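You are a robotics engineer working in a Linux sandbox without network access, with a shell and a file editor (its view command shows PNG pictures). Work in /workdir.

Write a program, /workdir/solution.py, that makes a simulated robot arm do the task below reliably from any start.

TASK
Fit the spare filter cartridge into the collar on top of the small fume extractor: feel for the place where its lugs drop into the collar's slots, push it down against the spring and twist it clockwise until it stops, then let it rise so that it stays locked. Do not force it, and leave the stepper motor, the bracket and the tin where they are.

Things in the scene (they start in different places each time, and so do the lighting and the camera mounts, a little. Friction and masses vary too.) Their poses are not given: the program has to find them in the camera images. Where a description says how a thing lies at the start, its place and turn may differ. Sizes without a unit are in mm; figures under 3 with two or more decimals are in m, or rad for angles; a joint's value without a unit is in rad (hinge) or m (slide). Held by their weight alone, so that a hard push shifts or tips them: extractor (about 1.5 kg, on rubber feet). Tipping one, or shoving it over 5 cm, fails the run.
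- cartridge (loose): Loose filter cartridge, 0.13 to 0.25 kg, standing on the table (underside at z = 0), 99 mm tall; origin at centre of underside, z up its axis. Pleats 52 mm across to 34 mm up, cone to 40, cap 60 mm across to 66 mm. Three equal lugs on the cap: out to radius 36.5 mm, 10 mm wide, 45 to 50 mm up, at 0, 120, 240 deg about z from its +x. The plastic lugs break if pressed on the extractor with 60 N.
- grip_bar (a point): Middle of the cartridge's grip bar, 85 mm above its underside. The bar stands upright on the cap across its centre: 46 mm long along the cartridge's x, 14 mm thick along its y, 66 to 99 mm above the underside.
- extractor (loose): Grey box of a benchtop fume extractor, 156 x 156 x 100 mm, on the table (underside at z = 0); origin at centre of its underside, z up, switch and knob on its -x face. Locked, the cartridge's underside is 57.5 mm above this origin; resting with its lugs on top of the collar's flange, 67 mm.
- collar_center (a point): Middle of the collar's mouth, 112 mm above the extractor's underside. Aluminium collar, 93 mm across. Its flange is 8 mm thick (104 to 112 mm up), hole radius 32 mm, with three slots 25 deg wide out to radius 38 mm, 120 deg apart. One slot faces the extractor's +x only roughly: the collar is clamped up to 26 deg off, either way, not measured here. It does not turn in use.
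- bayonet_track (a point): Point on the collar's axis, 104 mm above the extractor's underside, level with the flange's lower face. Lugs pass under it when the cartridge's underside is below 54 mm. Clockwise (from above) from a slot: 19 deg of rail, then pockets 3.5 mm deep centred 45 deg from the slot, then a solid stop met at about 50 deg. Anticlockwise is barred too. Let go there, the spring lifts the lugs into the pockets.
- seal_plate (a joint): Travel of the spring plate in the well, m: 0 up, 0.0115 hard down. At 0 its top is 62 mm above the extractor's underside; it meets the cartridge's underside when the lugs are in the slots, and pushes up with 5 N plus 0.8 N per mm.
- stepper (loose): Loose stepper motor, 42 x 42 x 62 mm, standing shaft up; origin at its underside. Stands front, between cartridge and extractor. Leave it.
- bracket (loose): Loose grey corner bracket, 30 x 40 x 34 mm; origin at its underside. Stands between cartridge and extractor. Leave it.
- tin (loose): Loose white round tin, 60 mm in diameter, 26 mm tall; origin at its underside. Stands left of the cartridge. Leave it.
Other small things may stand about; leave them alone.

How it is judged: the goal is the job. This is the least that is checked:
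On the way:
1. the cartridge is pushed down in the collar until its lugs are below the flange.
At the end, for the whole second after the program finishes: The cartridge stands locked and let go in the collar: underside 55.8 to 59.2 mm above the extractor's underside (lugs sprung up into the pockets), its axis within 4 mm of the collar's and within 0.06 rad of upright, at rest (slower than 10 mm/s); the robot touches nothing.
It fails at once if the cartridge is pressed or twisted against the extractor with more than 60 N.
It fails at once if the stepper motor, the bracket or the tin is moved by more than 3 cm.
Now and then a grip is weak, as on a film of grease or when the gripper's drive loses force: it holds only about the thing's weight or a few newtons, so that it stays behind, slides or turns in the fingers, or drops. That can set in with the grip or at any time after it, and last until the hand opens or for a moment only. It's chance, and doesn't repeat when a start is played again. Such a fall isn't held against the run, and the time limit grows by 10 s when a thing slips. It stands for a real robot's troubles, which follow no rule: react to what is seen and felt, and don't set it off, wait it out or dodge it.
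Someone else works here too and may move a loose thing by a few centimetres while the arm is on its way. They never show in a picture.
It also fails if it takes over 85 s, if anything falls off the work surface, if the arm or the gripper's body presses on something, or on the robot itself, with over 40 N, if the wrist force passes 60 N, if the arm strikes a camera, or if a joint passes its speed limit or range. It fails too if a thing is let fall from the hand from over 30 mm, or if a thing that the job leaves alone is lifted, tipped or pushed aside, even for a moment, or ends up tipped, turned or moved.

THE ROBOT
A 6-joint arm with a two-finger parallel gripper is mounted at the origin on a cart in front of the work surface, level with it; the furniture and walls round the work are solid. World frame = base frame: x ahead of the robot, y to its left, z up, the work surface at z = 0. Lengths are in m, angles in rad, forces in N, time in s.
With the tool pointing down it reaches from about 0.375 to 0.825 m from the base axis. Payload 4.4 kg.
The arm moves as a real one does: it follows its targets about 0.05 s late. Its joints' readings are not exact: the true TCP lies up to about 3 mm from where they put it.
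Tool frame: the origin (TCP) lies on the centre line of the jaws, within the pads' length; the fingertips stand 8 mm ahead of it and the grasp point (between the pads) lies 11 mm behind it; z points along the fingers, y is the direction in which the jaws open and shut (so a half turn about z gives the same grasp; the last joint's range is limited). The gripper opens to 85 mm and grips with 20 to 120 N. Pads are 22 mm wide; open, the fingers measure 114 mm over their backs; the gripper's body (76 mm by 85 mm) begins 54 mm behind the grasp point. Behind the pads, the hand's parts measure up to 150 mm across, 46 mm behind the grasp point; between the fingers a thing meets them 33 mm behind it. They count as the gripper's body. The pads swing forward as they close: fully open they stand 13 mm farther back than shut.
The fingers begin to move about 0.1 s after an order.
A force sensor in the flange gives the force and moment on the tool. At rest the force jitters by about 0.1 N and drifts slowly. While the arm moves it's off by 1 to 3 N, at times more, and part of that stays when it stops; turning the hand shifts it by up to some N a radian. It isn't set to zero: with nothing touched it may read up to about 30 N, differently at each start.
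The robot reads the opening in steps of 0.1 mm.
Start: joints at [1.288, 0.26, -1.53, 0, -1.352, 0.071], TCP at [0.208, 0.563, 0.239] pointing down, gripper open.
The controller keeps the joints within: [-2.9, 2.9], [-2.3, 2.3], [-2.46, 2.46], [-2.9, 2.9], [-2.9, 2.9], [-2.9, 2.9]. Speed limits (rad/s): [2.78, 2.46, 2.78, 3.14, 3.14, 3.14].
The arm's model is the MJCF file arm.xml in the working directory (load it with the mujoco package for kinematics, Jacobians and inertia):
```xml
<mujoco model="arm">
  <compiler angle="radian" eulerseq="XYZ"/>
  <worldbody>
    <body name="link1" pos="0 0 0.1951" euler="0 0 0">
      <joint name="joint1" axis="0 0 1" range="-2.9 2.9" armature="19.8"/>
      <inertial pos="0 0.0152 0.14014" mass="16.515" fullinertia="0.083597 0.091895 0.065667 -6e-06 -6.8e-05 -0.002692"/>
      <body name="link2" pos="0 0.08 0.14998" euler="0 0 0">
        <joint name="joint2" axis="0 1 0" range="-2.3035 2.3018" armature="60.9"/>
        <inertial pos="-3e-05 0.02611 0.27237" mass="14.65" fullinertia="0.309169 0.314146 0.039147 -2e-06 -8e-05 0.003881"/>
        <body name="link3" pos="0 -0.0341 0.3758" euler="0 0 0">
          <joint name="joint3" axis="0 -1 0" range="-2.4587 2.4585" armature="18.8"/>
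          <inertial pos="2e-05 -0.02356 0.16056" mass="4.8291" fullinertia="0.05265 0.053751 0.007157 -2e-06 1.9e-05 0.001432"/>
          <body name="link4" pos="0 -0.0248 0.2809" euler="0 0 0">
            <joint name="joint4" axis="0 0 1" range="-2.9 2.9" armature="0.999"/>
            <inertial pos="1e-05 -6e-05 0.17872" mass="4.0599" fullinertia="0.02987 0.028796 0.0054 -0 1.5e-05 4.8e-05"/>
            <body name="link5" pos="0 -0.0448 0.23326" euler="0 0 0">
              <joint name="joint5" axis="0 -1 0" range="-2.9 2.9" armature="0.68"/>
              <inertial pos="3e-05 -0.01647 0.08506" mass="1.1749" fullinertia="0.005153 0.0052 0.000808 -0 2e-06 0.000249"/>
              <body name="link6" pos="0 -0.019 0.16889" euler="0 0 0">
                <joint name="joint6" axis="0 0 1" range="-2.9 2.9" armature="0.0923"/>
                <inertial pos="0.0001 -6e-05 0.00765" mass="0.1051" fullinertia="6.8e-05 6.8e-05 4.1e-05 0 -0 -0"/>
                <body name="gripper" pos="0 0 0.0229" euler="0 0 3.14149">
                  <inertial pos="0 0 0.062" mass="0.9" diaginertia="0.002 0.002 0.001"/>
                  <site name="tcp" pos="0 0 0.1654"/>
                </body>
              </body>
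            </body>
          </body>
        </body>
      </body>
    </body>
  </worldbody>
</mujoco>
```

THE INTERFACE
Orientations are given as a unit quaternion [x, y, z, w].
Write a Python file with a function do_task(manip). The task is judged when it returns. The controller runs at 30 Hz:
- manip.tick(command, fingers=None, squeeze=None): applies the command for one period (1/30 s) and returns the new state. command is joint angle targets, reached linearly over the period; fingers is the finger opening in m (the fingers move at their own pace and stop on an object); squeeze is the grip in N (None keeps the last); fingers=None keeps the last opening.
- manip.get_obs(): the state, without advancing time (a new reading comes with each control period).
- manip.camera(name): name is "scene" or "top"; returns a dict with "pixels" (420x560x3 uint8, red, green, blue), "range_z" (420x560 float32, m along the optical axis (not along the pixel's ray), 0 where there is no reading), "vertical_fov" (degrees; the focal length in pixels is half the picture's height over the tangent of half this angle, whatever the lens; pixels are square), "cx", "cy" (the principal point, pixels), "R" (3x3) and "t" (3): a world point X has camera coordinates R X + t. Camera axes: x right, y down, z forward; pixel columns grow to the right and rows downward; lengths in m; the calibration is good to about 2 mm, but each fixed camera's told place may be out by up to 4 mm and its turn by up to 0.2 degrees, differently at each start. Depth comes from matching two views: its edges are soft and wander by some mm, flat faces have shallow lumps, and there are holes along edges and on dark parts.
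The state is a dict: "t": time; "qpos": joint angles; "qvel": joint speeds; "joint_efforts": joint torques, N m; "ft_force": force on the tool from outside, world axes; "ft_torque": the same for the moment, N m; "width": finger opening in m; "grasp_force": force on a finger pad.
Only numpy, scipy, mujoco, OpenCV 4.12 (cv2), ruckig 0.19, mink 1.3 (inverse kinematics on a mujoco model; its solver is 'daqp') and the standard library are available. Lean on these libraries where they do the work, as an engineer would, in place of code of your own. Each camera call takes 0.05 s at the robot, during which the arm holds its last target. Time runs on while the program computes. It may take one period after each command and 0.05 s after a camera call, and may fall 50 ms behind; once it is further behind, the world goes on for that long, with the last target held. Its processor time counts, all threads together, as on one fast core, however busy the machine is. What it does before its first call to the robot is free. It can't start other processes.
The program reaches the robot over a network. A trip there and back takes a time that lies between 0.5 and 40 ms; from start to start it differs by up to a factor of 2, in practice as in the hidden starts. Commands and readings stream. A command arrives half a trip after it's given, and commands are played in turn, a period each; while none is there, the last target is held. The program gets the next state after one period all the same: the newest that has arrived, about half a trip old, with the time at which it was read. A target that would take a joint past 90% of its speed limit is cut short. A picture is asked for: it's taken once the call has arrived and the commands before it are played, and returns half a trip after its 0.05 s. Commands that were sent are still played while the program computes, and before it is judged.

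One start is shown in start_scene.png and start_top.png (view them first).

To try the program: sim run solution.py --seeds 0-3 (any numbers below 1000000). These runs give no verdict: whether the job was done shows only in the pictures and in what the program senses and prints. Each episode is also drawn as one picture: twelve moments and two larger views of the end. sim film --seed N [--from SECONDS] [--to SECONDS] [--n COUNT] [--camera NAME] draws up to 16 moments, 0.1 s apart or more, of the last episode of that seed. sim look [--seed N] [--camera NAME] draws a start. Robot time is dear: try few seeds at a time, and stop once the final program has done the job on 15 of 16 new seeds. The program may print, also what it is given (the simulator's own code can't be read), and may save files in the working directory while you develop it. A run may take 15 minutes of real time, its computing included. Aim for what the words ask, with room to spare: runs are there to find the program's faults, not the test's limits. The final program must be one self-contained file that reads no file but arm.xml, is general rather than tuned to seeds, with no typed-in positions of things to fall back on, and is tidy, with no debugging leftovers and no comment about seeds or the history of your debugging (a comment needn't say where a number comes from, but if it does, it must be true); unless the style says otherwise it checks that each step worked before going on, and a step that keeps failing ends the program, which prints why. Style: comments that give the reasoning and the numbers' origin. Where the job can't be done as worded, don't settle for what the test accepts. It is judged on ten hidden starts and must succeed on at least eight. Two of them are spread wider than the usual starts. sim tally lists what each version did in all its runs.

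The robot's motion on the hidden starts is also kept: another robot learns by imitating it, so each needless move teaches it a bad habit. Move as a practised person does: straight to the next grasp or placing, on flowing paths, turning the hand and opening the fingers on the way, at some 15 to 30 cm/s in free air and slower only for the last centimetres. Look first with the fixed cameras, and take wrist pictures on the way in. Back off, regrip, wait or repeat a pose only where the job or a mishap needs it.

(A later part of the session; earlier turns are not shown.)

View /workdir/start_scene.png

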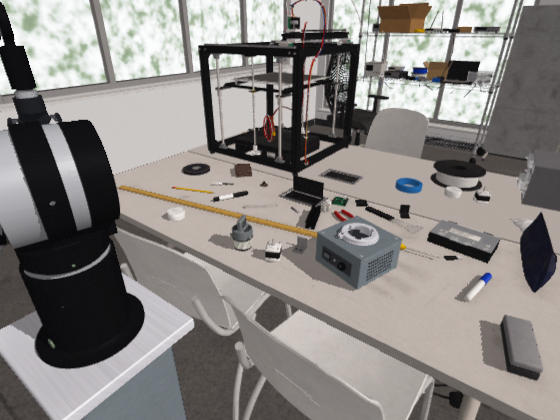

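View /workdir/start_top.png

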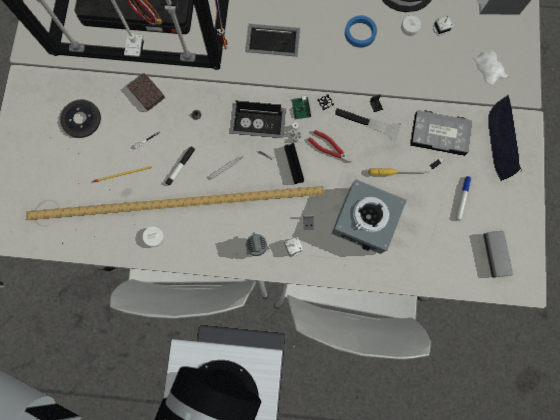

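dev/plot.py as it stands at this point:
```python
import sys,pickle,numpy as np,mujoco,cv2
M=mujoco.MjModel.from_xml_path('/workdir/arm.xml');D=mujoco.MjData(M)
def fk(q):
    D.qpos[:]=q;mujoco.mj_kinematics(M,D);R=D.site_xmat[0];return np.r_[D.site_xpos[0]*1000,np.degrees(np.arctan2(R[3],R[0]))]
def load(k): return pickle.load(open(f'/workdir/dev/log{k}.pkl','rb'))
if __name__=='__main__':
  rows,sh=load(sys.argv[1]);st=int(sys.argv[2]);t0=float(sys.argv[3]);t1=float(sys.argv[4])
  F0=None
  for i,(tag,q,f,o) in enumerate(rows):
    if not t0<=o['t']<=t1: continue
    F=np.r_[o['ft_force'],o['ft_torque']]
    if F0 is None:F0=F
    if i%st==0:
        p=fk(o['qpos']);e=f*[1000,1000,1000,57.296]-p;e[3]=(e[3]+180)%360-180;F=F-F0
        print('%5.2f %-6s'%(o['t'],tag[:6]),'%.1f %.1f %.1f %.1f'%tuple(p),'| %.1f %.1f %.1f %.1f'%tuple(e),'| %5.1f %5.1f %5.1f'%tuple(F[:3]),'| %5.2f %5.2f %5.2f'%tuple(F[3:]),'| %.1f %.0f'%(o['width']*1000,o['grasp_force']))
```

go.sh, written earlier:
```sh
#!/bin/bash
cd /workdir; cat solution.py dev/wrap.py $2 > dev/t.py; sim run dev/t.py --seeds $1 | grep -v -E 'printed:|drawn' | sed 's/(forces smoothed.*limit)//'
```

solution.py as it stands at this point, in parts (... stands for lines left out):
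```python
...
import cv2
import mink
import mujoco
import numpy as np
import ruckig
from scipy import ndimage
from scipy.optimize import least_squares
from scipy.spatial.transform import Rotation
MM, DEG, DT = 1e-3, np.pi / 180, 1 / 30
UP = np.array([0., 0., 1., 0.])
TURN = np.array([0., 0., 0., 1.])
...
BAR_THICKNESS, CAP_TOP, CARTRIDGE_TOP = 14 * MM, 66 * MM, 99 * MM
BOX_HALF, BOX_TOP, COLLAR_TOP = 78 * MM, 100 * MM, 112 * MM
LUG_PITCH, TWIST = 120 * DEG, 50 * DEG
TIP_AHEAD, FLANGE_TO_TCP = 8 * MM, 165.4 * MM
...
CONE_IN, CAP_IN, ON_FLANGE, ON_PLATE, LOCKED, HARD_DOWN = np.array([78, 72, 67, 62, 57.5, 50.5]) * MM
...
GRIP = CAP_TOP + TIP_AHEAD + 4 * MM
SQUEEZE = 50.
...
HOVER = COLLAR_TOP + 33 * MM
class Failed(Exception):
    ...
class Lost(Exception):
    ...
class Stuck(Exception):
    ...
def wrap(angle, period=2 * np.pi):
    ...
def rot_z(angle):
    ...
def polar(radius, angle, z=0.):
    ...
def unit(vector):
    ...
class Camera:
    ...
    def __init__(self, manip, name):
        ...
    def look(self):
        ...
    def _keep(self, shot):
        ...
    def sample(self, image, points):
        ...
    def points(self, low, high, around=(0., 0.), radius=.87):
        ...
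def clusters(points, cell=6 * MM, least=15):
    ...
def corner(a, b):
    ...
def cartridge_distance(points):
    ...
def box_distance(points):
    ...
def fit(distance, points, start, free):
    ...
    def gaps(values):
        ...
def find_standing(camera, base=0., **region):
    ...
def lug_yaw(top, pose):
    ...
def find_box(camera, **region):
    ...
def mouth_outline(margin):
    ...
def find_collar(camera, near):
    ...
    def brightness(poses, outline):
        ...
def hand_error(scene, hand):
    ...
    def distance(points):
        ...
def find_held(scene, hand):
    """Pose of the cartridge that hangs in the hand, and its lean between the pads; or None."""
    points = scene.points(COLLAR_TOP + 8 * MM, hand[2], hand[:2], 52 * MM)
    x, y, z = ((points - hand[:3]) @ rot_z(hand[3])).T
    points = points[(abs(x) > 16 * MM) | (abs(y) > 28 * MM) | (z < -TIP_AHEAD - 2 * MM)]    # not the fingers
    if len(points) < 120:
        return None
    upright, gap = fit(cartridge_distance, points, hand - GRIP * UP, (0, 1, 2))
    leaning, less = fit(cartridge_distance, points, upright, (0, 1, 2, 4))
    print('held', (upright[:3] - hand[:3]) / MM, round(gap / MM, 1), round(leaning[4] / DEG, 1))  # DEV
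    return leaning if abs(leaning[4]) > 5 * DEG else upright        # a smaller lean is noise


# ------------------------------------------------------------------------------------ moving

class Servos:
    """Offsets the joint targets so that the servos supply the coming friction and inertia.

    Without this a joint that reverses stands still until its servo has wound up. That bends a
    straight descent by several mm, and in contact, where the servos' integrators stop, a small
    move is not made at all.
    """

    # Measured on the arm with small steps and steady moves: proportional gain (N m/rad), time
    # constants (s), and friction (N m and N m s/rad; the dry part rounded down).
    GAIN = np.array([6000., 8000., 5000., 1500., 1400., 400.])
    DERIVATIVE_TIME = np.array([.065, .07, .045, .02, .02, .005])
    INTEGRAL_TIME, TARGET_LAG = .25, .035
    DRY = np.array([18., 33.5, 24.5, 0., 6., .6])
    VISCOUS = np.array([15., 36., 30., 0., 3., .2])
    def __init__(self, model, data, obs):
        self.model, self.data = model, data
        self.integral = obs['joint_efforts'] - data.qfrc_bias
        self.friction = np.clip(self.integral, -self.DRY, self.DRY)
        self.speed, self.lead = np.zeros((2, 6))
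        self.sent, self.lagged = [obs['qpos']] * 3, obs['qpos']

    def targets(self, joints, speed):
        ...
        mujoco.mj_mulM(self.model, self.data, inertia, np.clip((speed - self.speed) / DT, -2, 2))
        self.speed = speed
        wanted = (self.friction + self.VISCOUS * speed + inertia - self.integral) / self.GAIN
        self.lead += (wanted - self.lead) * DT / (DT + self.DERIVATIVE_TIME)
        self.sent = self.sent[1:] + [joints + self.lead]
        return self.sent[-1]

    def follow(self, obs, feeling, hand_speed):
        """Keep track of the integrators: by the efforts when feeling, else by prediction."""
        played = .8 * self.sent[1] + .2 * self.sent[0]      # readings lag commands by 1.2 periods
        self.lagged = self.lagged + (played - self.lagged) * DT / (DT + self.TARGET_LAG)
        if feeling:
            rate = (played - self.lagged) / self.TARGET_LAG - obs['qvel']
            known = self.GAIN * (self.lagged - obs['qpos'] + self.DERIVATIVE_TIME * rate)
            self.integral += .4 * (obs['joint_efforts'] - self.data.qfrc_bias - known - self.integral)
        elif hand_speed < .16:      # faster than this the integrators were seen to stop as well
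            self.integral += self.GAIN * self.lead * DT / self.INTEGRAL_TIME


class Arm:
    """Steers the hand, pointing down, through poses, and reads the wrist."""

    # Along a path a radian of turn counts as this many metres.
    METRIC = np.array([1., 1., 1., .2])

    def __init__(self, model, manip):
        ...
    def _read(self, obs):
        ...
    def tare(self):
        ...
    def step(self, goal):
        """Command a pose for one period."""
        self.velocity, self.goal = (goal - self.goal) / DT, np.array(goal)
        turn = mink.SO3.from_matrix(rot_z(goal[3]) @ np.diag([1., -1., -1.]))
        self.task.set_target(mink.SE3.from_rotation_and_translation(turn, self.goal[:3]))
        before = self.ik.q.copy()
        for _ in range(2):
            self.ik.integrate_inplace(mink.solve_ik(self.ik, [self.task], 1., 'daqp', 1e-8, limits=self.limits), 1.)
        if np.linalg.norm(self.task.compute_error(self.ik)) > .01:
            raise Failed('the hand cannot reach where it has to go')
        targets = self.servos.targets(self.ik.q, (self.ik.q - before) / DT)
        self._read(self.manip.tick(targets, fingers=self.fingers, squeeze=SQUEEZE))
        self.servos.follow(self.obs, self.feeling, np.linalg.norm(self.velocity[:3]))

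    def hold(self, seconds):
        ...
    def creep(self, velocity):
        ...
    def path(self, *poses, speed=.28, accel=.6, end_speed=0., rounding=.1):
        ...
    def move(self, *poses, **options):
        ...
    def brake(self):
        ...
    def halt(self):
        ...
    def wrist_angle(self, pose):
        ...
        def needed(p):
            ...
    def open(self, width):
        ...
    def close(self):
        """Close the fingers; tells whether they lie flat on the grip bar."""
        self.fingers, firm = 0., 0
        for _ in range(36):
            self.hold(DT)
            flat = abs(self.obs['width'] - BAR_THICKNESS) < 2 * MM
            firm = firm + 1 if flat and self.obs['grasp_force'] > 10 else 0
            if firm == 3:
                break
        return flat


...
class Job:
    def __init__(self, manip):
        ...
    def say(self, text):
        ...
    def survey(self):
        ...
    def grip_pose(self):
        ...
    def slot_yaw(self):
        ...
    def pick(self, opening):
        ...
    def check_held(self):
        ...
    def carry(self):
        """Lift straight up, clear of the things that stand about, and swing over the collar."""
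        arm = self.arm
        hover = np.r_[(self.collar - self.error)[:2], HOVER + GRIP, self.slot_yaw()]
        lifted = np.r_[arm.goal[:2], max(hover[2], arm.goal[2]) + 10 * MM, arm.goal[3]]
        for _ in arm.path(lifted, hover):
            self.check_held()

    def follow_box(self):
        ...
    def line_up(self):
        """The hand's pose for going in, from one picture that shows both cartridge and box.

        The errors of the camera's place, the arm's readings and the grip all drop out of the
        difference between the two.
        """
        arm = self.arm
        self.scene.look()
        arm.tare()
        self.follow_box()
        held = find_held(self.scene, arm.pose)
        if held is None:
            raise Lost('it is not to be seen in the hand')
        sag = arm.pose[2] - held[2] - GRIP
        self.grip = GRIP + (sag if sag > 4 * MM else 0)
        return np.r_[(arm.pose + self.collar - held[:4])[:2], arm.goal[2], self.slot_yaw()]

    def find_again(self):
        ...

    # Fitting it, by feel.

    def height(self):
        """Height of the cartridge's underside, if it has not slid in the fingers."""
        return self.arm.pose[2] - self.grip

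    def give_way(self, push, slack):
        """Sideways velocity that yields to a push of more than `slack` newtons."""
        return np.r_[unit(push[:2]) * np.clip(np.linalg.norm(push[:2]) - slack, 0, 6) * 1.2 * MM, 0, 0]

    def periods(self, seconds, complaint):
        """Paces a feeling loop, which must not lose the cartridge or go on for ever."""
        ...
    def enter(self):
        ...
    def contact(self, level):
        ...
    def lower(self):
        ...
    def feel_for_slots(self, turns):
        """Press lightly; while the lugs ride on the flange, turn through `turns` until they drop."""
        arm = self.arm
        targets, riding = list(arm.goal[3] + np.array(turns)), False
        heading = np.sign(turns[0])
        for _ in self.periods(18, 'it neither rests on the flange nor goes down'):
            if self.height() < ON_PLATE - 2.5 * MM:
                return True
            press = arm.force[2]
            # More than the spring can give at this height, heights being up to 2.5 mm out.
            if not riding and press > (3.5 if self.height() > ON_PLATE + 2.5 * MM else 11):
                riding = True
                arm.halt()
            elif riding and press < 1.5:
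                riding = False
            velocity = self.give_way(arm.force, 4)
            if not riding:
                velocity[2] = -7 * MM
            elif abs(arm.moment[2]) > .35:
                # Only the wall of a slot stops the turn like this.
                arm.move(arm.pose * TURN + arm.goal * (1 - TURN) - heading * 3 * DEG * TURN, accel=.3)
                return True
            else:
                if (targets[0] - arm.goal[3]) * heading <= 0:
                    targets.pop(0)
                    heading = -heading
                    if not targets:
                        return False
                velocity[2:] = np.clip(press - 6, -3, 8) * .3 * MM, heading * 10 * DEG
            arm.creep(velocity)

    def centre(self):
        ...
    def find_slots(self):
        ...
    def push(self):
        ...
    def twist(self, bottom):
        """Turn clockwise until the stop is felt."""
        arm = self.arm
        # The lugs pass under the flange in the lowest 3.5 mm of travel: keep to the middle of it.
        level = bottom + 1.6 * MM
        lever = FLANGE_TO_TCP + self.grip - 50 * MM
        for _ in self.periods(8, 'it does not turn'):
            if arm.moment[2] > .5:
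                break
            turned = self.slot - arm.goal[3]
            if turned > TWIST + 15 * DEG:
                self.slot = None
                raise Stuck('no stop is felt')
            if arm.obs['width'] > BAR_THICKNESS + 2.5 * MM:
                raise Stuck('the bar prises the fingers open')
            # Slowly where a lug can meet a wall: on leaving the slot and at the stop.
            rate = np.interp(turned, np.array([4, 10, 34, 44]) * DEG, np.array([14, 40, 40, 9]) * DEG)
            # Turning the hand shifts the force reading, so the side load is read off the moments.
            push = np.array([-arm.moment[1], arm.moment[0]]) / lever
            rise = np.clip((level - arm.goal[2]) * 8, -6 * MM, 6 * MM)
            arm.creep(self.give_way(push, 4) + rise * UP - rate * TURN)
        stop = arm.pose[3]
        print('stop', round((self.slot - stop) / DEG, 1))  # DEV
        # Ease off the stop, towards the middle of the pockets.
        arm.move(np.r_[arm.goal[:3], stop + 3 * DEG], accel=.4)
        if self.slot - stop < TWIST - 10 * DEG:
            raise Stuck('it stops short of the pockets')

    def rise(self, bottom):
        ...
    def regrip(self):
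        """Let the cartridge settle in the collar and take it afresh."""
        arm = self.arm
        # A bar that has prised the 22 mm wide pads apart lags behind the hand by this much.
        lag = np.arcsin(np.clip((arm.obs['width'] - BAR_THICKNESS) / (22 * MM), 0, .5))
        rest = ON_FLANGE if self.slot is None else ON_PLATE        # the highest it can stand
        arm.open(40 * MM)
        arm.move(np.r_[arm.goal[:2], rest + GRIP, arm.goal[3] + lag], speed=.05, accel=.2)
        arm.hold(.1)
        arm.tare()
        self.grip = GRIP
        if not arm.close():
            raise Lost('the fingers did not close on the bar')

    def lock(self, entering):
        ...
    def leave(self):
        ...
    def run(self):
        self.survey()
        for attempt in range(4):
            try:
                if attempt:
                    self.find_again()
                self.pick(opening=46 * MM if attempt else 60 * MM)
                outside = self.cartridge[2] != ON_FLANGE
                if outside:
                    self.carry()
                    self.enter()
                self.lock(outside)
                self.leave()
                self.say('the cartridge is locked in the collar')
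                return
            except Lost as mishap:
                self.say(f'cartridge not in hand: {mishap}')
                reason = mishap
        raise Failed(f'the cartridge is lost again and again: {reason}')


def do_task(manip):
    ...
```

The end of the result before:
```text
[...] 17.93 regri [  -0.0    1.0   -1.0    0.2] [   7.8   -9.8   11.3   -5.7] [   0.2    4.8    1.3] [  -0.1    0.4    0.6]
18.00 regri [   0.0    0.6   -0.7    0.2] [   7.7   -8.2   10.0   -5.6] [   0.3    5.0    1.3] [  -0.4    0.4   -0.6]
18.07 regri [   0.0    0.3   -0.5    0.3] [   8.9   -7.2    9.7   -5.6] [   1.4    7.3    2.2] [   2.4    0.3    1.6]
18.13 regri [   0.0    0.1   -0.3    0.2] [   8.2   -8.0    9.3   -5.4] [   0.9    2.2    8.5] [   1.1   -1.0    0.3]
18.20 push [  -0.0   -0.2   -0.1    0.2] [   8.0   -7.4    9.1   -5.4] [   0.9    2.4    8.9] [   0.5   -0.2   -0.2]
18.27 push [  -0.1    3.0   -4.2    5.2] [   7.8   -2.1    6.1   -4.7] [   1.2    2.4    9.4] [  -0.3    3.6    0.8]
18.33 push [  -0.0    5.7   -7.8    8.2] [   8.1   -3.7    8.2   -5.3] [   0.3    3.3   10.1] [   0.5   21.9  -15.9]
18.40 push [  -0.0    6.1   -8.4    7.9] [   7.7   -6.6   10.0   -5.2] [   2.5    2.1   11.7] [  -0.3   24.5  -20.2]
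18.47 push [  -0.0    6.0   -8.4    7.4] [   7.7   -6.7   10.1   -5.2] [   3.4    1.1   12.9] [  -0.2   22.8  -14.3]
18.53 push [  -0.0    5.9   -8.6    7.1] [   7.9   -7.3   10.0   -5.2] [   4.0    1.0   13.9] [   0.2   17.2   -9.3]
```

```bash
cd /workdir; cp solution.py dev/v1.py; python - <<'E'
s=open('solution.py').read()
def rep(a,b):
    global s
    assert s.count(a)==1,(a,s.count(a)); s=s.replace(a,b)
a=s.index("    def follow(self, obs");b=s.index("class Arm:")
s=s[:a]+'''    def follow(self, obs, load, hand_speed):
        """Keep track of the integrators. `load` is the contact force, or None in free air."""
        # They were seen to stop above 0.16 m/s, and to fade out between 5 and 10 N of contact.
        running = (hand_speed < .16) * np.clip((10 - (load or 0)) / 5, 0, 1)
        self.winding = self.winding[1:] + [running * self.GAIN * self.lead * DT / self.INTEGRAL_TIME]
        self.integral += self.winding[-1]
        played = .8 * self.sent[1] + .2 * self.sent[0]      # readings lag commands by 1.2 periods
        self.lagged = self.lagged + (played - self.lagged) * DT / (DT + self.TARGET_LAG)
        if load is not None:
            # Moves in contact are slow enough to correct the prediction by the joints' efforts.
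            rate = (played - self.lagged) / self.TARGET_LAG - obs['qvel']
            known = self.GAIN * (self.lagged - obs['qpos'] + self.DERIVATIVE_TIME * rate)
            measured = obs['joint_efforts'] - self.data.qfrc_bias - known + sum(self.winding)
            self.integral += self.OBS * (measured - self.integral)


'''+s[b:]
rep("    INTEGRAL_TIME, TARGET_LAG","    OBS=.3\n    INTEGRAL_TIME, TARGET_LAG")
rep("        self.sent, self.lagged =","        self.winding = [np.zeros(6)] * 3        # the last periods', which no reading shows yet\n        self.sent, self.lagged =")
rep("self.servos.follow(self.obs, self.feeling, np.linalg.norm(self.velocity[:3]))","load = np.linalg.norm(self.force) if self.feeling else None\n        self.servos.follow(self.obs, load, np.linalg.norm(self.velocity[:3]))")
open('solution.py','w').write(s)
E
cat > dev/ls.py <<'E'
import sys,numpy as np,mujoco,importlib.util
def loadmod(p):
    sp=importlib.util.spec_from_file_location('m',p);m=importlib.util.module_from_spec(sp);sp.loader.exec_module(m);return m
class Fake:
    def __init__(s,delay,F,gate):
        m=s.m=mujoco.MjModel.from_xml_path('arm.xml');m.opt.timestep=1/600;m.opt.gravity[2]=-9.81;m.opt.noslip_iterations=3
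        m.dof_frictionloss[:]=[19.7,35.5,26,5,6.5,.7];m.dof_damping[:]=[15,36,30,3,3,.2];m.opt.integrator=3
        s.d=mujoco.MjData(m);s.d.qpos[:]=[-.7,-.1,-1.9,0,-1.34,0];mujoco.mj_forward(m,s.d)
        s.r=s.d.qpos.copy();s.last=s.r.copy();s.I=np.zeros(6);s.buf=[s.r.copy()]*int(delay*600);s.tau=s.d.qfrc_bias.copy();s.F=F;s.gate=gate
    def get_obs(s): return dict(t=s.d.time,qpos=s.d.qpos.copy(),qvel=s.d.qvel+np.random.randn(6)*4e-4,joint_efforts=s.tau.copy(),ft_force=np.array([0,0,s.F]),ft_torque=np.zeros(3),width=.013)
    def tick(s,q,**k):
        Kp=np.array([6000,8000,5000,1500,1400,400.]);Kd=Kp*[.065,.07,.045,.02,.02,.005]
        for i in range(20):
            s.buf.append(s.last+(q-s.last)*(i+1)/20);u=s.buf.pop(0);rv=(u-s.r)/.035;s.r=s.r+rv/600
            e=s.r-s.d.qpos;s.I+=s.gate*4*Kp*e/600
            s.tau=Kp*e+s.I+Kd*(rv-s.d.qvel)+s.d.qfrc_bias;s.d.qfrc_applied[:]=s.tau;mujoco.mj_step(s.m,s.d)
        s.last=np.array(q);return s.get_obs()
def trial(S,delay,F,gate):
    f=Fake(delay,0,1);A=S.Arm(mujoco.MjModel.from_xml_path('arm.xml'),f);A.feeling=True
    for i in range(40):A.creep(-.01*S.UP)
    f.F=F;f.gate=gate;G=[];P=[]
    def go(v,n):
        for i in range(n):A.creep(np.array(v)*1e-3);G.append(A.goal.copy());P.append(A.pose.copy())
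    go([0,0,-7,0],20);go([0,0,0,0],15);go([0,0,6,0],8);go([0,0,0,0],15);go([4,0,0,0],10);go([0,0,0,0],10);go([0,-4,-5,0],10);go([-4,4,0,0],10);go([0,0,30,0],15);go([0,0,0,0],20);go([0,0,-14,0],20)
    e=(np.array(G)[:-2]-np.array(P)[2:])[:,:3]*1000
    return '%.2f/%.2f'%(np.sqrt((e**2).sum(1).mean()),np.abs(e).max())
cases=[(.04,0,1),(.04,13,0),(.04,6,.4),(.04,9,.7),(.025,0,1),(.06,0,1),(.025,13,0),(.06,13,0)]
S=loadmod('dev/v1.py');print('old',[trial(S,*c) for c in cases])
S=loadmod('solution.py')
for ob in(.1,.2,.3,.45):
    S.Servos.OBS=ob;print(ob,[trial(S,*c) for c in cases])
E
OMP_NUM_THREADS=1 python dev/ls.py
```

```text
old ['2.14/3.96', '0.45/1.29', '0.98/1.88', '1.59/3.01', '1.80/3.39', '2.88/5.13', '0.54/1.52', '0.46/1.45']
0.1 ['0.44/1.14', '0.43/1.22', '0.96/1.91', '1.75/3.32', '0.35/1.04', '0.69/1.33', '0.47/1.12', '0.51/1.61']
0.2 ['0.39/1.15', '0.44/1.26', '0.87/1.74', '1.42/2.69', '0.36/1.11', '0.69/1.36', '0.52/1.36', '0.49/1.55']
0.3 ['0.38/1.15', '0.44/1.28', '0.81/1.73', '1.24/2.32', '0.38/1.23', '0.68/1.44', '0.54/1.48', '0.47/1.49']
0.45 ['0.37/1.15', '0.45/1.31', '0.75/1.71', '1.06/1.97', '0.41/1.35', '0.63/1.42', '0.54/1.53', '0.46/1.43']
```

```bash
cd /workdir; python - <<'E'
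s=open('solution.py').read()
def rep(a,b):
    global s
    assert s.count(a)==1,(a,s.count(a)); s=s.replace(a,b)
rep("    OBS=.3\n","");rep("self.OBS * (",".35 * (")
rep('''        self.fingers, firm = 0., 0
        for _ in range(36):
            self.hold(DT)
            flat = abs(self.obs['width'] - BAR_THICKNESS) < 2 * MM
            firm = firm + 1 if flat and self.obs['grasp_force'] > 10 else 0
            if firm == 3:
                break
        return flat
''','''        self.fingers, flat = 0., 0
        for _ in range(36):
            self.hold(DT)
            flat = flat + 1 if abs(self.obs['width'] - BAR_THICKNESS) < 2 * MM else 0
            if flat == 3:
                return True
        return False
''')
rep('''        lifted = np.r_[arm.goal[:2], max(hover[2], arm.goal[2]) + 10 * MM, arm.goal[3]]
        for _ in arm.path(lifted, hover):
            self.check_held()
''','''        start = arm.goal.copy()
        lifted = np.r_[start[:2], max(hover[2], start[2]) + 10 * MM, start[3]]
        for _ in range(3):
            slack = 0
            for _ in arm.path(lifted, hover):
                self.check_held()
                slack = slack + 1 if arm.obs['grasp_force'] < .6 * SQUEEZE else 0
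                if slack >= 3 and arm.goal[2] < start[2] + 30 * MM:
                    break
            else:
                return
            self.say('the grip has gone slack; setting the cartridge down to take it afresh')
            arm.brake()
            for _ in arm.path(start, speed=.04):
                self.check_held()
                if arm.force[2] > 8:
                    arm.halt()
                    break
            arm.open(30 * MM)
            arm.move(start, speed=.05)
            if not arm.close():
                break
        raise Lost('the fingers get no grip on the bar')
''')
rep("self.grip = GRIP + (sag if sag > 4 * MM else 0)","self.grip = GRIP + (sag if sag > 2 * MM else 0)        # less is noise")
rep('''            # More than the spring can give at this height, heights being up to 2.5 mm out.
            if not riding and press > (3.5 if self.height() > ON_PLATE + 2.5 * MM else 11):
''','''            # Clearly more than the spring's 5 N plus 0.8 N per mm can give at this height.
            if not riding and press > 7.5 + 800 * max(ON_PLATE + MM - self.height(), 0):
''')
rep("abs(arm.moment[2]) > .35","abs(arm.moment[2]) > .45")
rep("velocity[2:] = np.clip(press - 6, -3, 8) * .3 * MM, heading * 10 * DEG","velocity[2:] = (press - np.clip(press, 5, 11)) * .3 * MM, heading * 10 * DEG")
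rep('''            if arm.moment[2] > .5:
                break
''','''            # At the stop a firm grip feels a moment, and a weak one is prised open.
            if arm.moment[2] > .5 or self.bar_lag() > 3 * DEG:
                break
''')
rep('''            if arm.obs['width'] > BAR_THICKNESS + 2.5 * MM:
                raise Stuck('the bar prises the fingers open')
''','')
rep("        stop = arm.pose[3]\n","        stop = arm.pose[3] + self.bar_lag()\n")
rep("TWIST - 10 * DEG","TWIST - 8 * DEG")
rep('''        # A bar that has prised the 22 mm wide pads apart lags behind the hand by this much.
        lag = np.arcsin(np.clip((arm.obs['width'] - BAR_THICKNESS) / (22 * MM), 0, .5))
''','')
rep("rest + GRIP, arm.goal[3] + lag]","rest + GRIP, arm.goal[3]]")
rep('''    def give_way(self''','''    def bar_lag(self):
        """How far the bar stands askew between the 22 mm wide pads."""
        return np.arcsin(np.clip((self.arm.obs['width'] - BAR_THICKNESS) / (22 * MM), 0, 1))

    def give_way(self''')
open('solution.py','w').write(s)
E
cat > dev/short.sh <<'E'
#!/bin/bash
/workdir/dev/go.sh "$@" | sed -E 's/ +/ /g; s/the cartridge is locked in the collar/LOCKED/; s/, 0.[0-9]+ s of it while the program computed//' | tr '\n' '|' | sed 's/|seed/\nseed/g'; echo
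E
chmod +x dev/short.sh; dev/short.sh 12-27
```

```text
seed 12: ran (19.07 s)| peaks : {'wrist_N': 24.69, 'joint_speed': 0.28}| shift [-4. -2.4] -1 err [-3.6 -3. ]| box [-0.1 -0.1 0. 0. ]| held [ -4.5 -3. -78.4] 2.2 -1.1| guided [0. 0.]| slot turn 0.0| bottom 50.1| stop 48.2| final [-0.7 0.4] 58.2| 17.7 s LOCKED| log 122987 minF 49 
seed 13: ran (18.81 s)| peaks : {'wrist_N': 25.19, 'joint_speed': 0.37}; upsets: ['cartridge was moved 32 mm at 2.2 s']| shift [-19.4 -28.6] 8 err [-3.3 0.6]| 3.3 s the cartridge is not where it was first seen; following it| box [-0.3 0.1 0. 0.3]| held [ -4.5 -0.3 -78.7] 2.0 0.6| guided [0. 0.]| slot turn 0.0| bottom 50.7| stop 51.0| final [-0.7 -0.1] 58.9| 17.4 s LOCKED| log 91206 minF 49 
seed 14: ran (19.31 s)| peaks : {'wrist_N': 22.26, 'joint_speed': 0.27}| shift [ 0.2 -1.8] -2 err [-4.8 0.5]| box [-0.3 0.3 0. -0.3]| held [ -3. 0.4 -78.1] 1.8 -1.4| guided [0. 0.]| slot turn 0.0| bottom 49.6| stop 50.2| final [ 0.3 -0.9] 58.5| 17.9 s LOCKED| log 103732 minF 51 
seed 15: ran (19.12 s)| peaks : {'wrist_N': 22.05, 'joint_speed': 0.24}| shift [-2.4 -4. ] -1 err [-4.4 -7.9]| box [-0.4 -0.6 0. 0.3]| held [ -4.2 -6.6 -78.8] 2.4 -1.9| guided [0. 0.]| slot turn 0.0| bottom 50.0| stop 50.8| final [-0.7 -0.8] 58.3| 17.8 s LOCKED| log 127981 minF 49 
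seed 16: ran (18.98 s)| peaks : {'wrist_N': 21.55, 'joint_speed': 0.31}; upsets: ['cartridge was moved 20 mm at 1.6 s']| shift [20. -7.] -5 err [-0.4 -5.5]| 2.7 s the cartridge is not where it was first seen; following it| box [-0.7 0.1 0. 0. ]| held [ -3.6 -2.4 -79.8] 2.0 -1.8| guided [0. 0.]| slot turn 0.0| bottom 50.0| stop 49.9| final [-0.4 -0.2] 58.0| 17.6 s LOCKED| log 104390 minF 49 
seed 17: ran (19.48 s)| peaks : {'wrist_N': 23.01, 'joint_speed': 0.24}| shift [-5.2 0.7] -1 err [-0.3 2.3]| box [0. 0.1 0. 0.3]| held [ 0.1 1.5 -78. ] 2.1 -1.2| guided [0. 0.]| slot turn 0.0| bottom 50.0| stop 50.7| final [-0.6 0.4] 58.1| 18.1 s LOCKED| log 94688 minF 49 
seed 18: ran (11.49 s)| peaks : {'wrist_N': 29.79, 'joint_speed': 0.19}; upsets: ['cartridge was moved 35 mm at 2.6 s']| shift [30.7 14.1] 73 err [-2.4 -7.9]| 3.6 s the cartridge is not where it was first seen; following it| 7.6 s cartridge not in hand: the fingers did not close on the bar| box [-0.3 -0.2 0. 0.3]| box [-0.5 -0. 0. -0.3]| box [ 0. -0. 0. 0.2]| Stopped: the cartridge is not to be seen standing anywhere| log 122677 minF 26 low grip 7.8-10.2 n=66
seed 19: ran (19.14 s)| peaks : {'wrist_N': 21.52, 'joint_speed': 0.22}| shift [-1.8 -0.3] 3 err [-5.3 0.3]| box [ 0.1 -0. 0. 0.3]| held [ -6.6 0.8 -78.5] 2.2 -2.9| guided [0. 0.]| slot turn 0.0| bottom 50.0| stop 49.8| final [-1. -0.] 56.8| 17.8 s LOCKED| log 106145 minF 49 
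seed 20: ran (19.75 s)| peaks : {'wrist_N': 25.44, 'joint_speed': 0.27}; upsets: ['cartridge was moved 26 mm at 2.5 s']| shift [-23.9 14. ] 3 err [-2.6 -2.4]| 4.0 s the cartridge is not where it was first seen; following it| box [-0.5 0.3 0. 0.1]| held [ -3.9 -3. -77.8] 1.6 -0.4| guided [0. 0.]| slot turn 0.0| bottom 50.6| stop 51.0| final [-0. 1.] 58.7| 18.4 s LOCKED| log 118340 minF 49 
seed 21: ran (19.65 s)| peaks : {'wrist_N': 24.53, 'joint_speed': 0.24}| shift [-4.8 -0.4] 2 err [1. 1.7]| box [ 0.1 -0. 0. -0. ]| held [ 1. -1.2 -79.2] 1.8 0.1| guided [-0.3 0. ]| slot turn 0.0| bottom 52.5| stop 49.3| final [-1.1 -2.5] 58.4| 18.3 s LOCKED| log 121253 minF 25 low grip 5.2-5.3 n=6
seed 22: ran (19.4 s)| peaks : {'wrist_N': 25.3, 'joint_speed': 0.33}| shift [-0.7 -2.9] -3 err [-5.2 -3.7]| box [ 0. -0.6 0. -0.4]| held [-10.6 -3.2 -79.6] 2.0 -1.7| guided [0. 0.]| slot turn 0.0| bottom 50.2| stop 49.9| final [0.7 1.4] 59.3| 18.0 s LOCKED| log 112988 minF 49 
seed 23: ran (18.81 s)| peaks : {'wrist_N': 28.97, 'joint_speed': 0.26}; upsets: ['cartridge was moved 27 mm at 2.5 s']| shift [17.3 16.1] -8 err [-4.6 -3.9]| 3.7 s the cartridge is not where it was first seen; following it| box [ 0.1 -0.1 0. 0.1]| held [ -2.6 -3.7 -78.2] 1.8 -0.6| guided [0. 0.]| slot turn 0.0| bottom 50.1| stop 50.8| final [-1.4 -1.5] 56.9| 17.4 s LOCKED| log 144051 minF 51 
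seed 24: ran (19.62 s)| peaks : {'wrist_N': 23.72, 'joint_speed': 0.22}; upsets: ['cartridge was moved 35 mm at 2.0 s']| shift [-32.4 -16.7] 4 err [-7.1 -0. ]| 3.2 s the cartridge is not where it was first seen; following it| box [-0.1 0. 0. 0.1]| held [ -8.2 1.7 -78.8] 1.9 -4.1| guided [0. 0.]| slot turn 0.0| bottom 49.9| stop 50.5| final [0.9 1.9] 58.1| 18.2 s LOCKED| log 92732 minF 50 
seed 25: ran (19.33 s)| peaks : {'wrist_N': 23.61, 'joint_speed': 0.23}| shift [ 0.3 -2.2] -4 err [-6.5 -9.1]| box [-0.1 0.3 0. -0.1]| held [ -9.1 -6.3 -78.9] 1.9 -0.9| guided [0. 0.]| slot turn 0.0| bottom 50.1| stop 49.9| final [-0.3 -0.1] 57.0| 18.0 s LOCKED| log 134248 minF 48 
seed 26: ran (19.25 s)| peaks : {'wrist_N': 23.9, 'joint_speed': 0.32}| shift [-3.3 -1.9] 6 err [-7.2 -0.2]| box [ 0.1 -0.7 0. -0.2]| held [ -7.6 0.2 -79.2] 1.6 -1.3| guided [0. 0.]| slot turn 0.0| bottom 50.2| stop 50.2| final [0.5 0. ] 57.5| 17.9 s LOCKED| log 134815 minF 49 
seed 27: ran (19.93 s)| peaks : {'wrist_N': 23.29, 'joint_speed': 0.24}; upsets: ['cartridge was moved 32 mm at 2.8 s']| shift [-27.7 16.2] -1 err [-4.1 0.3]| 4.1 s the cartridge is not where it was first seen; following it| box [ 0. -0.8 0. 0.1]| held [ -4.2 2.5 -78.4] 1.8 0.9| guided [0. 0.]| slot turn 0.0| bottom 47.9| stop 50.5| final [ 0.1 -0.2] 57.5| 18.6 s LOCKED| log 139339 minF 51 |16 run|
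```

```bash
cd /workdir; cat > dev/c.py <<'E'
import sys;sys.path.insert(0,'dev');sys.path.insert(0,'.')
from plot import *
from solution import *
class MM_:
    def __init__(s,sh):s.sh=sh
    def camera(s,n):return s.sh
if __name__=='__main__':
  rows,sh=load(sys.argv[1]);S=Camera(MM_(sh[1][3]),'scene');row=[]
  for n,tag,o,c in sh[1:4]:
    S._keep(c);p=fk(sh[2][2]['qpos'])/1000;l=(np.r_[p[:2],.06]-S.eye)@S.R.T;u,v=(l[:2]/l[2]*S.focal+S.centre).astype(int)
    z=cv2.applyColorMap(np.clip(np.nan_to_num(S.cloud[...,2])/.13*255,0,255).astype('u1'),cv2.COLORMAP_TURBO)
    row.append(np.vstack([cv2.resize(x[v-35:v+35,u-45:u+45],None,fx=6,fy=6,interpolation=cv2.INTER_NEAREST) for x in(c['pixels'][...,::-1],z)]))
  cv2.imwrite('dev/a.png',np.hstack(row))
E
python dev/c.py 122677;  python dev/plot.py 122677 3 3.3 9; sim film --seed 18 --from 3.5 --to 10 --n 12
```

View /workdir/dev/a.png

```text
 3.33 pick   446.8 83.2 129.8 -58.6 | -0.0 -0.8 -4.5 -0.1 |   0.0   0.0   0.0 |  0.00  0.00  0.00 | 60.0 0
 3.42 pick   447.2 82.8 124.9 -58.6 | -0.4 -0.4 -1.8 -0.0 |   0.3   0.1   0.3 | -0.00 -0.02  0.02 | 60.0 0
 3.61 pick   447.4 82.5 123.8 -58.7 | -0.6 -0.1 -0.8 0.0 |   0.5   0.1   0.8 |  0.00 -0.01  0.00 | 60.0 0
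 3.71 pick   447.4 82.5 123.5 -58.7 | -0.5 -0.0 -0.6 0.2 |   0.4   0.1   0.6 |  0.00 -0.01  0.02 | 60.0 0
 3.81 pick   447.0 82.4 122.6 -58.2 | 0.3 0.4 0.3 0.8 |  -0.0  -0.6   0.6 |  0.02 -0.01  0.02 | 60.0 0
 3.91 pick   446.6 82.3 121.4 -56.9 | 1.6 1.0 1.2 1.6 |  -0.0   0.6   0.4 | -0.01 -0.01  0.03 | 60.0 0
 4.01 pick   446.9 82.4 120.7 -54.6 | 2.4 1.7 1.5 2.3 |   0.4  -0.1   0.8 | -0.01 -0.01  0.03 | 60.0 0
 4.11 pick   447.7 82.6 120.3 -51.5 | 3.0 2.4 1.5 2.6 |   0.6   1.0   0.2 | -0.01 -0.01  0.06 | 60.0 0
 4.21 pick   448.8 82.9 119.8 -48.2 | 3.3 3.0 1.6 2.7 |   1.1   0.8  -0.5 |  0.01  0.00  0.10 | 60.0 0
 4.31 pick   450.0 83.4 119.3 -44.8 | 3.5 3.4 1.6 2.7 |   0.0   0.1   0.5 |  0.01 -0.01  0.14 | 60.0 0
 4.41 pick   451.3 84.3 118.8 -41.4 | 3.6 3.4 1.7 2.7 |  -0.5   1.1   0.6 |  0.01  0.01  0.12 | 60.0 0
 4.51 pick   452.6 85.1 118.2 -38.0 | 3.7 3.5 1.9 2.7 |  -0.1   1.0   1.1 |  0.01  0.00  0.17 | 60.0 0
 4.61 pick   453.9 86.0 117.7 -34.6 | 3.8 3.5 2.0 2.7 |   0.1   1.7   0.8 | -0.02  0.00  0.18 | 60.0 0
 4.71 pick   455.2 86.9 117.2 -31.2 | 3.8 3.5 2.1 2.7 |  -0.7   0.8   0.3 |  0.00  0.01  0.20 | 60.0 0
 4.81 pick   456.6 87.8 116.7 -27.8 | 3.8 3.5 2.1 2.7 |  -1.0   0.4   0.4 |  0.00  0.01  0.24 | 60.0 0
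 4.91 pick   458.0 88.7 116.3 -24.4 | 3.8 3.6 2.1 2.7 |  -0.0   1.4   1.0 |  0.01  0.01  0.25 | 60.0 0
 5.01 pick   459.4 89.5 115.9 -21.0 | 3.8 3.6 2.1 2.7 |  -1.0   1.3   0.5 | -0.03 -0.01  0.27 | 60.0 0
 5.11 pick   460.7 90.4 115.5 -17.5 | 3.8 3.6 2.1 2.7 |  -1.9   0.7   0.1 | -0.00  0.01  0.31 | 60.0 0
 5.21 pick   462.1 91.3 115.0 -14.1 | 3.8 3.6 2.1 2.7 |  -0.6   0.5  -0.2 |  0.00  0.02  0.31 | 60.0 0
 5.31 pick   463.5 92.2 114.6 -10.7 | 3.8 3.6 2.1 2.7 |  -1.1   1.4   0.3 | -0.01  0.02  0.31 | 60.0 0
 5.41 pick   464.9 93.1 114.2 -7.3 | 3.8 3.6 2.1 2.7 |  -1.9   2.0   0.4 | -0.01  0.02  0.36 | 60.0 0
 5.51 pick   466.3 94.0 113.8 -3.9 | 3.8 3.6 2.1 2.7 |  -1.5   1.6  -0.0 | -0.01  0.01  0.38 | 60.0 0
 5.61 pick   467.7 94.9 113.4 -0.5 | 3.8 3.6 2.1 2.7 |  -2.1   1.5  -0.2 | -0.00  0.02  0.39 | 60.0 0
 5.71 pick   469.1 95.8 112.9 3.0 | 3.8 3.6 2.1 2.7 |  -1.6   0.5   0.2 | -0.01  0.01  0.38 | 60.0 0
 5.81 pick   470.5 96.7 112.5 6.4 | 3.8 3.6 2.0 2.7 |  -2.4   1.7   0.5 | -0.01  0.03  0.41 | 60.0 0
 5.91 pick   472.0 97.6 111.5 9.7 | 3.6 3.5 -1.1 2.5 |  -2.9   2.3   0.7 |  0.01  0.01  0.42 | 60.0 0
 6.01 pick   473.9 98.6 106.2 12.5 | 2.3 3.0 -5.9 1.4 |  -2.1   2.2   1.2 | -0.01  0.02  0.42 | 60.0 0
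 6.11 pick   475.6 99.4 96.5 13.7 | 0.7 2.2 -6.8 0.4 |  -2.4   2.0   0.4 | -0.01  0.03  0.42 | 60.0 0
 6.21 pick   475.9 100.2 87.0 13.9 | 0.4 1.5 -4.7 0.2 |  -2.4   2.2  -0.9 | -0.02  0.04  0.43 | 60.0 0
 6.31 pick   476.1 100.9 81.1 14.0 | 0.2 0.7 -2.3 0.1 |  -3.0   1.9   0.3 |  0.01  0.05  0.39 | 60.0 0
 6.41 pick   476.4 101.4 78.9 14.0 | -0.1 0.2 -0.8 0.0 |  -2.6   1.3   0.5 | -0.00  0.02  0.42 | 60.0 0
 6.51 pick   476.5 101.6 78.5 14.0 | -0.2 0.0 -0.5 0.0 |  -2.6   1.6   0.8 | -0.00  0.05  0.42 | 60.0 0
 6.61 pick   476.4 101.7 78.3 14.0 | -0.1 -0.0 -0.3 0.0 |  -2.3   1.6   0.5 | -0.00  0.03  0.40 | 55.4 0
 6.71 pick   476.4 101.8 78.1 14.0 | -0.1 -0.1 -0.1 0.0 |  -4.7   8.5  32.5 |  1.21  0.41  0.37 | 45.4 46
 6.81 pick   476.4 101.9 78.1 14.1 | -0.1 -0.3 -0.1 -0.0 |  -3.6   6.9  30.4 |  0.79  0.26  0.37 | 45.4 47
 6.91 pick   476.4 101.9 78.1 14.1 | -0.1 -0.3 -0.1 -0.0 |  -3.7   6.8  30.3 |  0.77  0.25  0.37 | 45.4 47
 7.01 pick   476.4 101.9 78.1 14.1 | -0.1 -0.3 -0.1 -0.0 |  -3.9   6.4  30.0 |  0.74  0.26  0.38 | 45.4 47
 7.11 pick   476.4 101.9 78.1 14.1 | -0.1 -0.3 -0.1 -0.0 |  -4.0   6.7  30.2 |  0.75  0.25  0.40 | 45.4 47
 7.21 pick   476.4 101.9 78.1 14.1 | -0.1 -0.3 -0.1 -0.0 |  -3.8   6.7  30.3 |  0.75  0.24  0.38 | 45.4 47
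 7.31 pick   476.4 101.9 78.1 14.1 | -0.1 -0.3 -0.1 -0.0 |  -3.6   6.5  30.3 |  0.77  0.24  0.38 | 45.4 47
 7.41 pick   476.4 101.9 78.1 14.1 | -0.1 -0.3 -0.1 -0.0 |  -3.7   6.6  30.1 |  0.76  0.22  0.37 | 45.4 47
 7.51 pick   476.4 101.9 78.1 14.1 | -0.1 -0.3 -0.1 -0.0 |  -3.7   6.6  30.4 |  0.78  0.23  0.36 | 45.4 47
 7.61 pick   476.4 101.9 78.1 14.1 | -0.1 -0.3 -0.1 -0.0 |  -3.9   6.6  30.1 |  0.75  0.23  0.37 | 45.4 47
 7.71 find_a 476.4 101.9 78.1 14.1 | -0.1 -0.3 -0.1 -0.0 |  -3.7   6.9  30.4 |  0.76  0.23  0.38 | 45.4 47
 7.81 find_a 476.4 101.9 78.1 14.1 | -0.1 -0.3 1.1 -0.0 |  -2.8   3.7  11.9 |  0.30  0.08  0.41 | 46.1 27
 7.91 find_a 476.4 101.9 79.6 14.1 | -0.1 -0.3 5.1 -0.0 |  -1.4   1.2  -1.9 |  0.02 -0.04  0.42 | 46.1 26
 8.01 find_a 474.8 101.4 85.8 14.1 | 1.5 0.2 8.9 -0.0 |  -2.5   0.8  -2.9 | -0.02  0.05  0.41 | 46.1 26
 8.11 find_a 475.6 101.6 97.3 14.1 | 0.7 -0.0 9.0 -0.0 |  -2.5   2.3  -1.7 | -0.02  0.01  0.43 | 46.1 26
 8.21 find_a 476.5 101.9 109.8 14.1 | -0.2 -0.3 6.6 -0.0 |  -2.6   1.4  -1.9 | -0.01  0.02  0.41 | 46.1 26
 8.31 find_a 476.7 102.0 118.8 14.1 | -0.5 -0.4 2.9 -0.0 |  -2.6   1.2  -1.2 |  0.00  0.02  0.42 | 46.1 26
 8.41 find_a 476.3 101.9 122.2 14.1 | -0.0 -0.2 0.8 -0.0 |  -2.3   1.2  -1.4 |  0.00  0.02  0.43 | 46.1 26
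 8.58 find_a 475.8 101.7 122.4 14.1 | 0.5 -0.1 0.6 -0.0 |  -2.2   1.5  -1.6 | -0.01  0.03  0.41 | 46.1 26
 8.68 find_a 475.7 101.7 122.3 14.1 | 0.6 -0.1 0.7 -0.0 |  -2.5   1.7  -1.6 | -0.01  0.02  0.41 | 46.1 26
 8.78 find_a 475.7 101.7 122.3 14.1 | 0.6 -0.0 0.7 -0.0 |  -2.2   1.6  -1.8 | -0.00  0.02  0.41 | 46.1 26
 8.88 find_a 475.7 101.7 122.3 14.1 | 0.6 -0.1 0.7 -0.0 |  -2.0   1.6  -1.8 | -0.02  0.03  0.40 | 46.1 26
 8.98 find_a 476.0 101.8 122.7 14.1 | 0.3 -0.1 0.3 -0.0 |  -2.0   1.5  -2.0 | -0.02  0.02  0.43 | 46.1 26
picture: /workdir/pics/part_0_18.png
```

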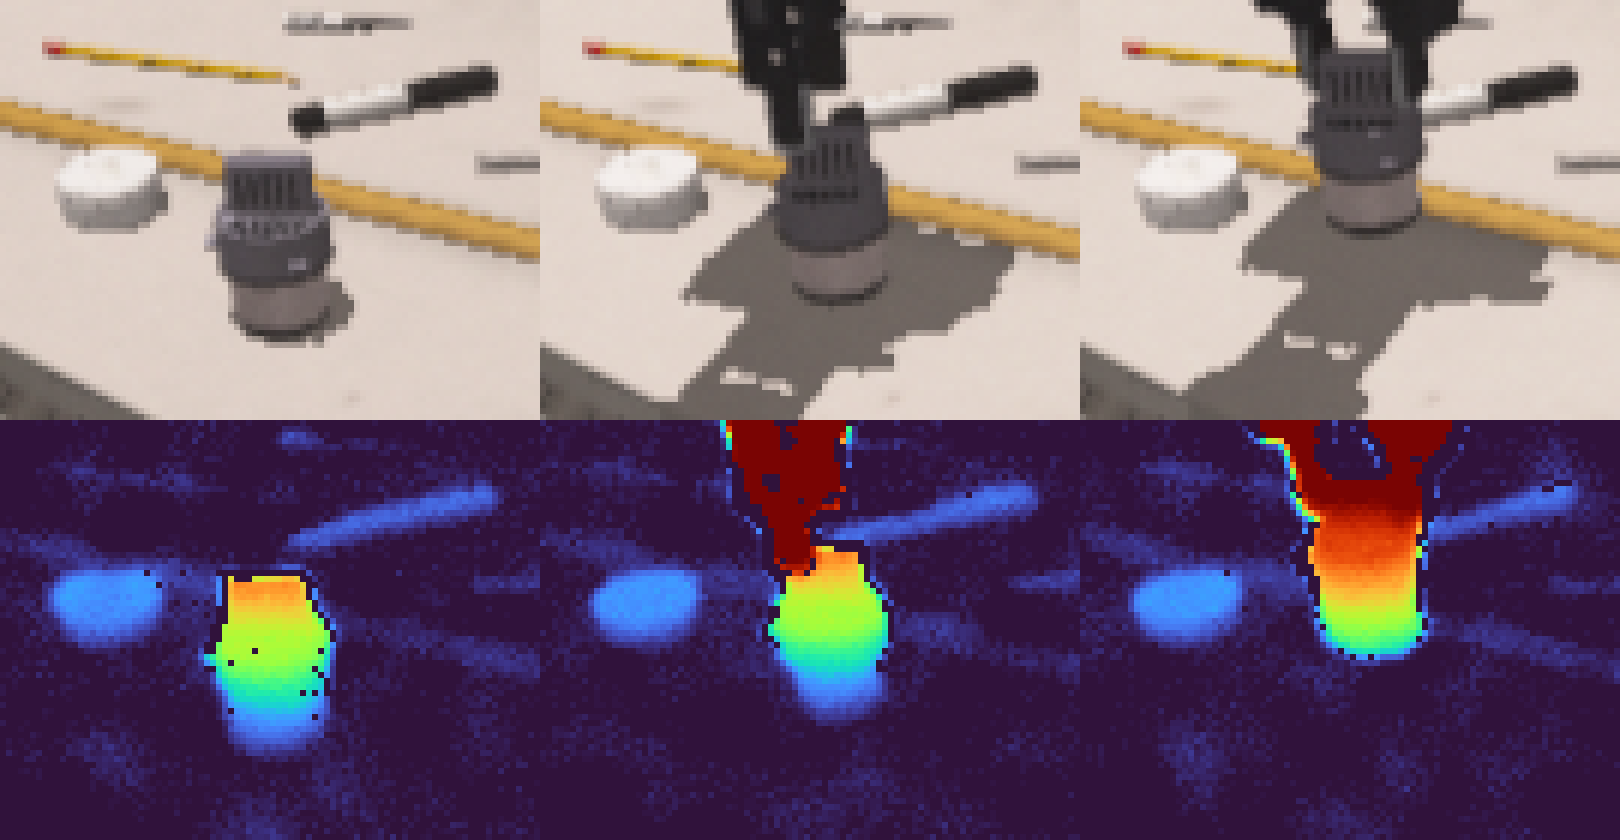

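```bash
cd /workdir; cat > dev/m.py <<'E'
import sys;sys.path.insert(0,'dev')
from plot import *
for k,t in((91895,2.6),(99701,1.7),(66567,2.8),(131960,2.4),(91206,2.2),(104390,1.6),(122677,2.6),(118340,2.5),(144051,2.5),(92732,2.0),(139339,2.8)):
    rows,sh=load(k);h=fk(sh[2][2]['qpos']);r=min(rows,key=lambda r:abs(r[3]['t']-t));p=fk(r[3]['qpos'])
    print(k,t,'look %.1f'%sh[2][2]['t'],'horiz %.0f z %.0f'%(np.hypot(*(p-h)[:2]),p[2]))
E
python dev/m.py
```

```text
91895 2.6 look 3.3 horiz 55 z 185
99701 1.7 look 3.0 horiz 231 z 207
66567 2.8 look 3.5 horiz 53 z 185
131960 2.4 look 3.1 horiz 55 z 184
91206 2.2 look 3.3 horiz 182 z 200
104390 1.6 look 2.7 horiz 168 z 204
122677 2.6 look 3.6 horiz 109 z 195
118340 2.5 look 4.0 horiz 205 z 202
144051 2.5 look 3.7 horiz 202 z 199
92732 2.0 look 3.2 horiz 182 z 202
139339 2.8 look 4.1 horiz 212 z 198
```

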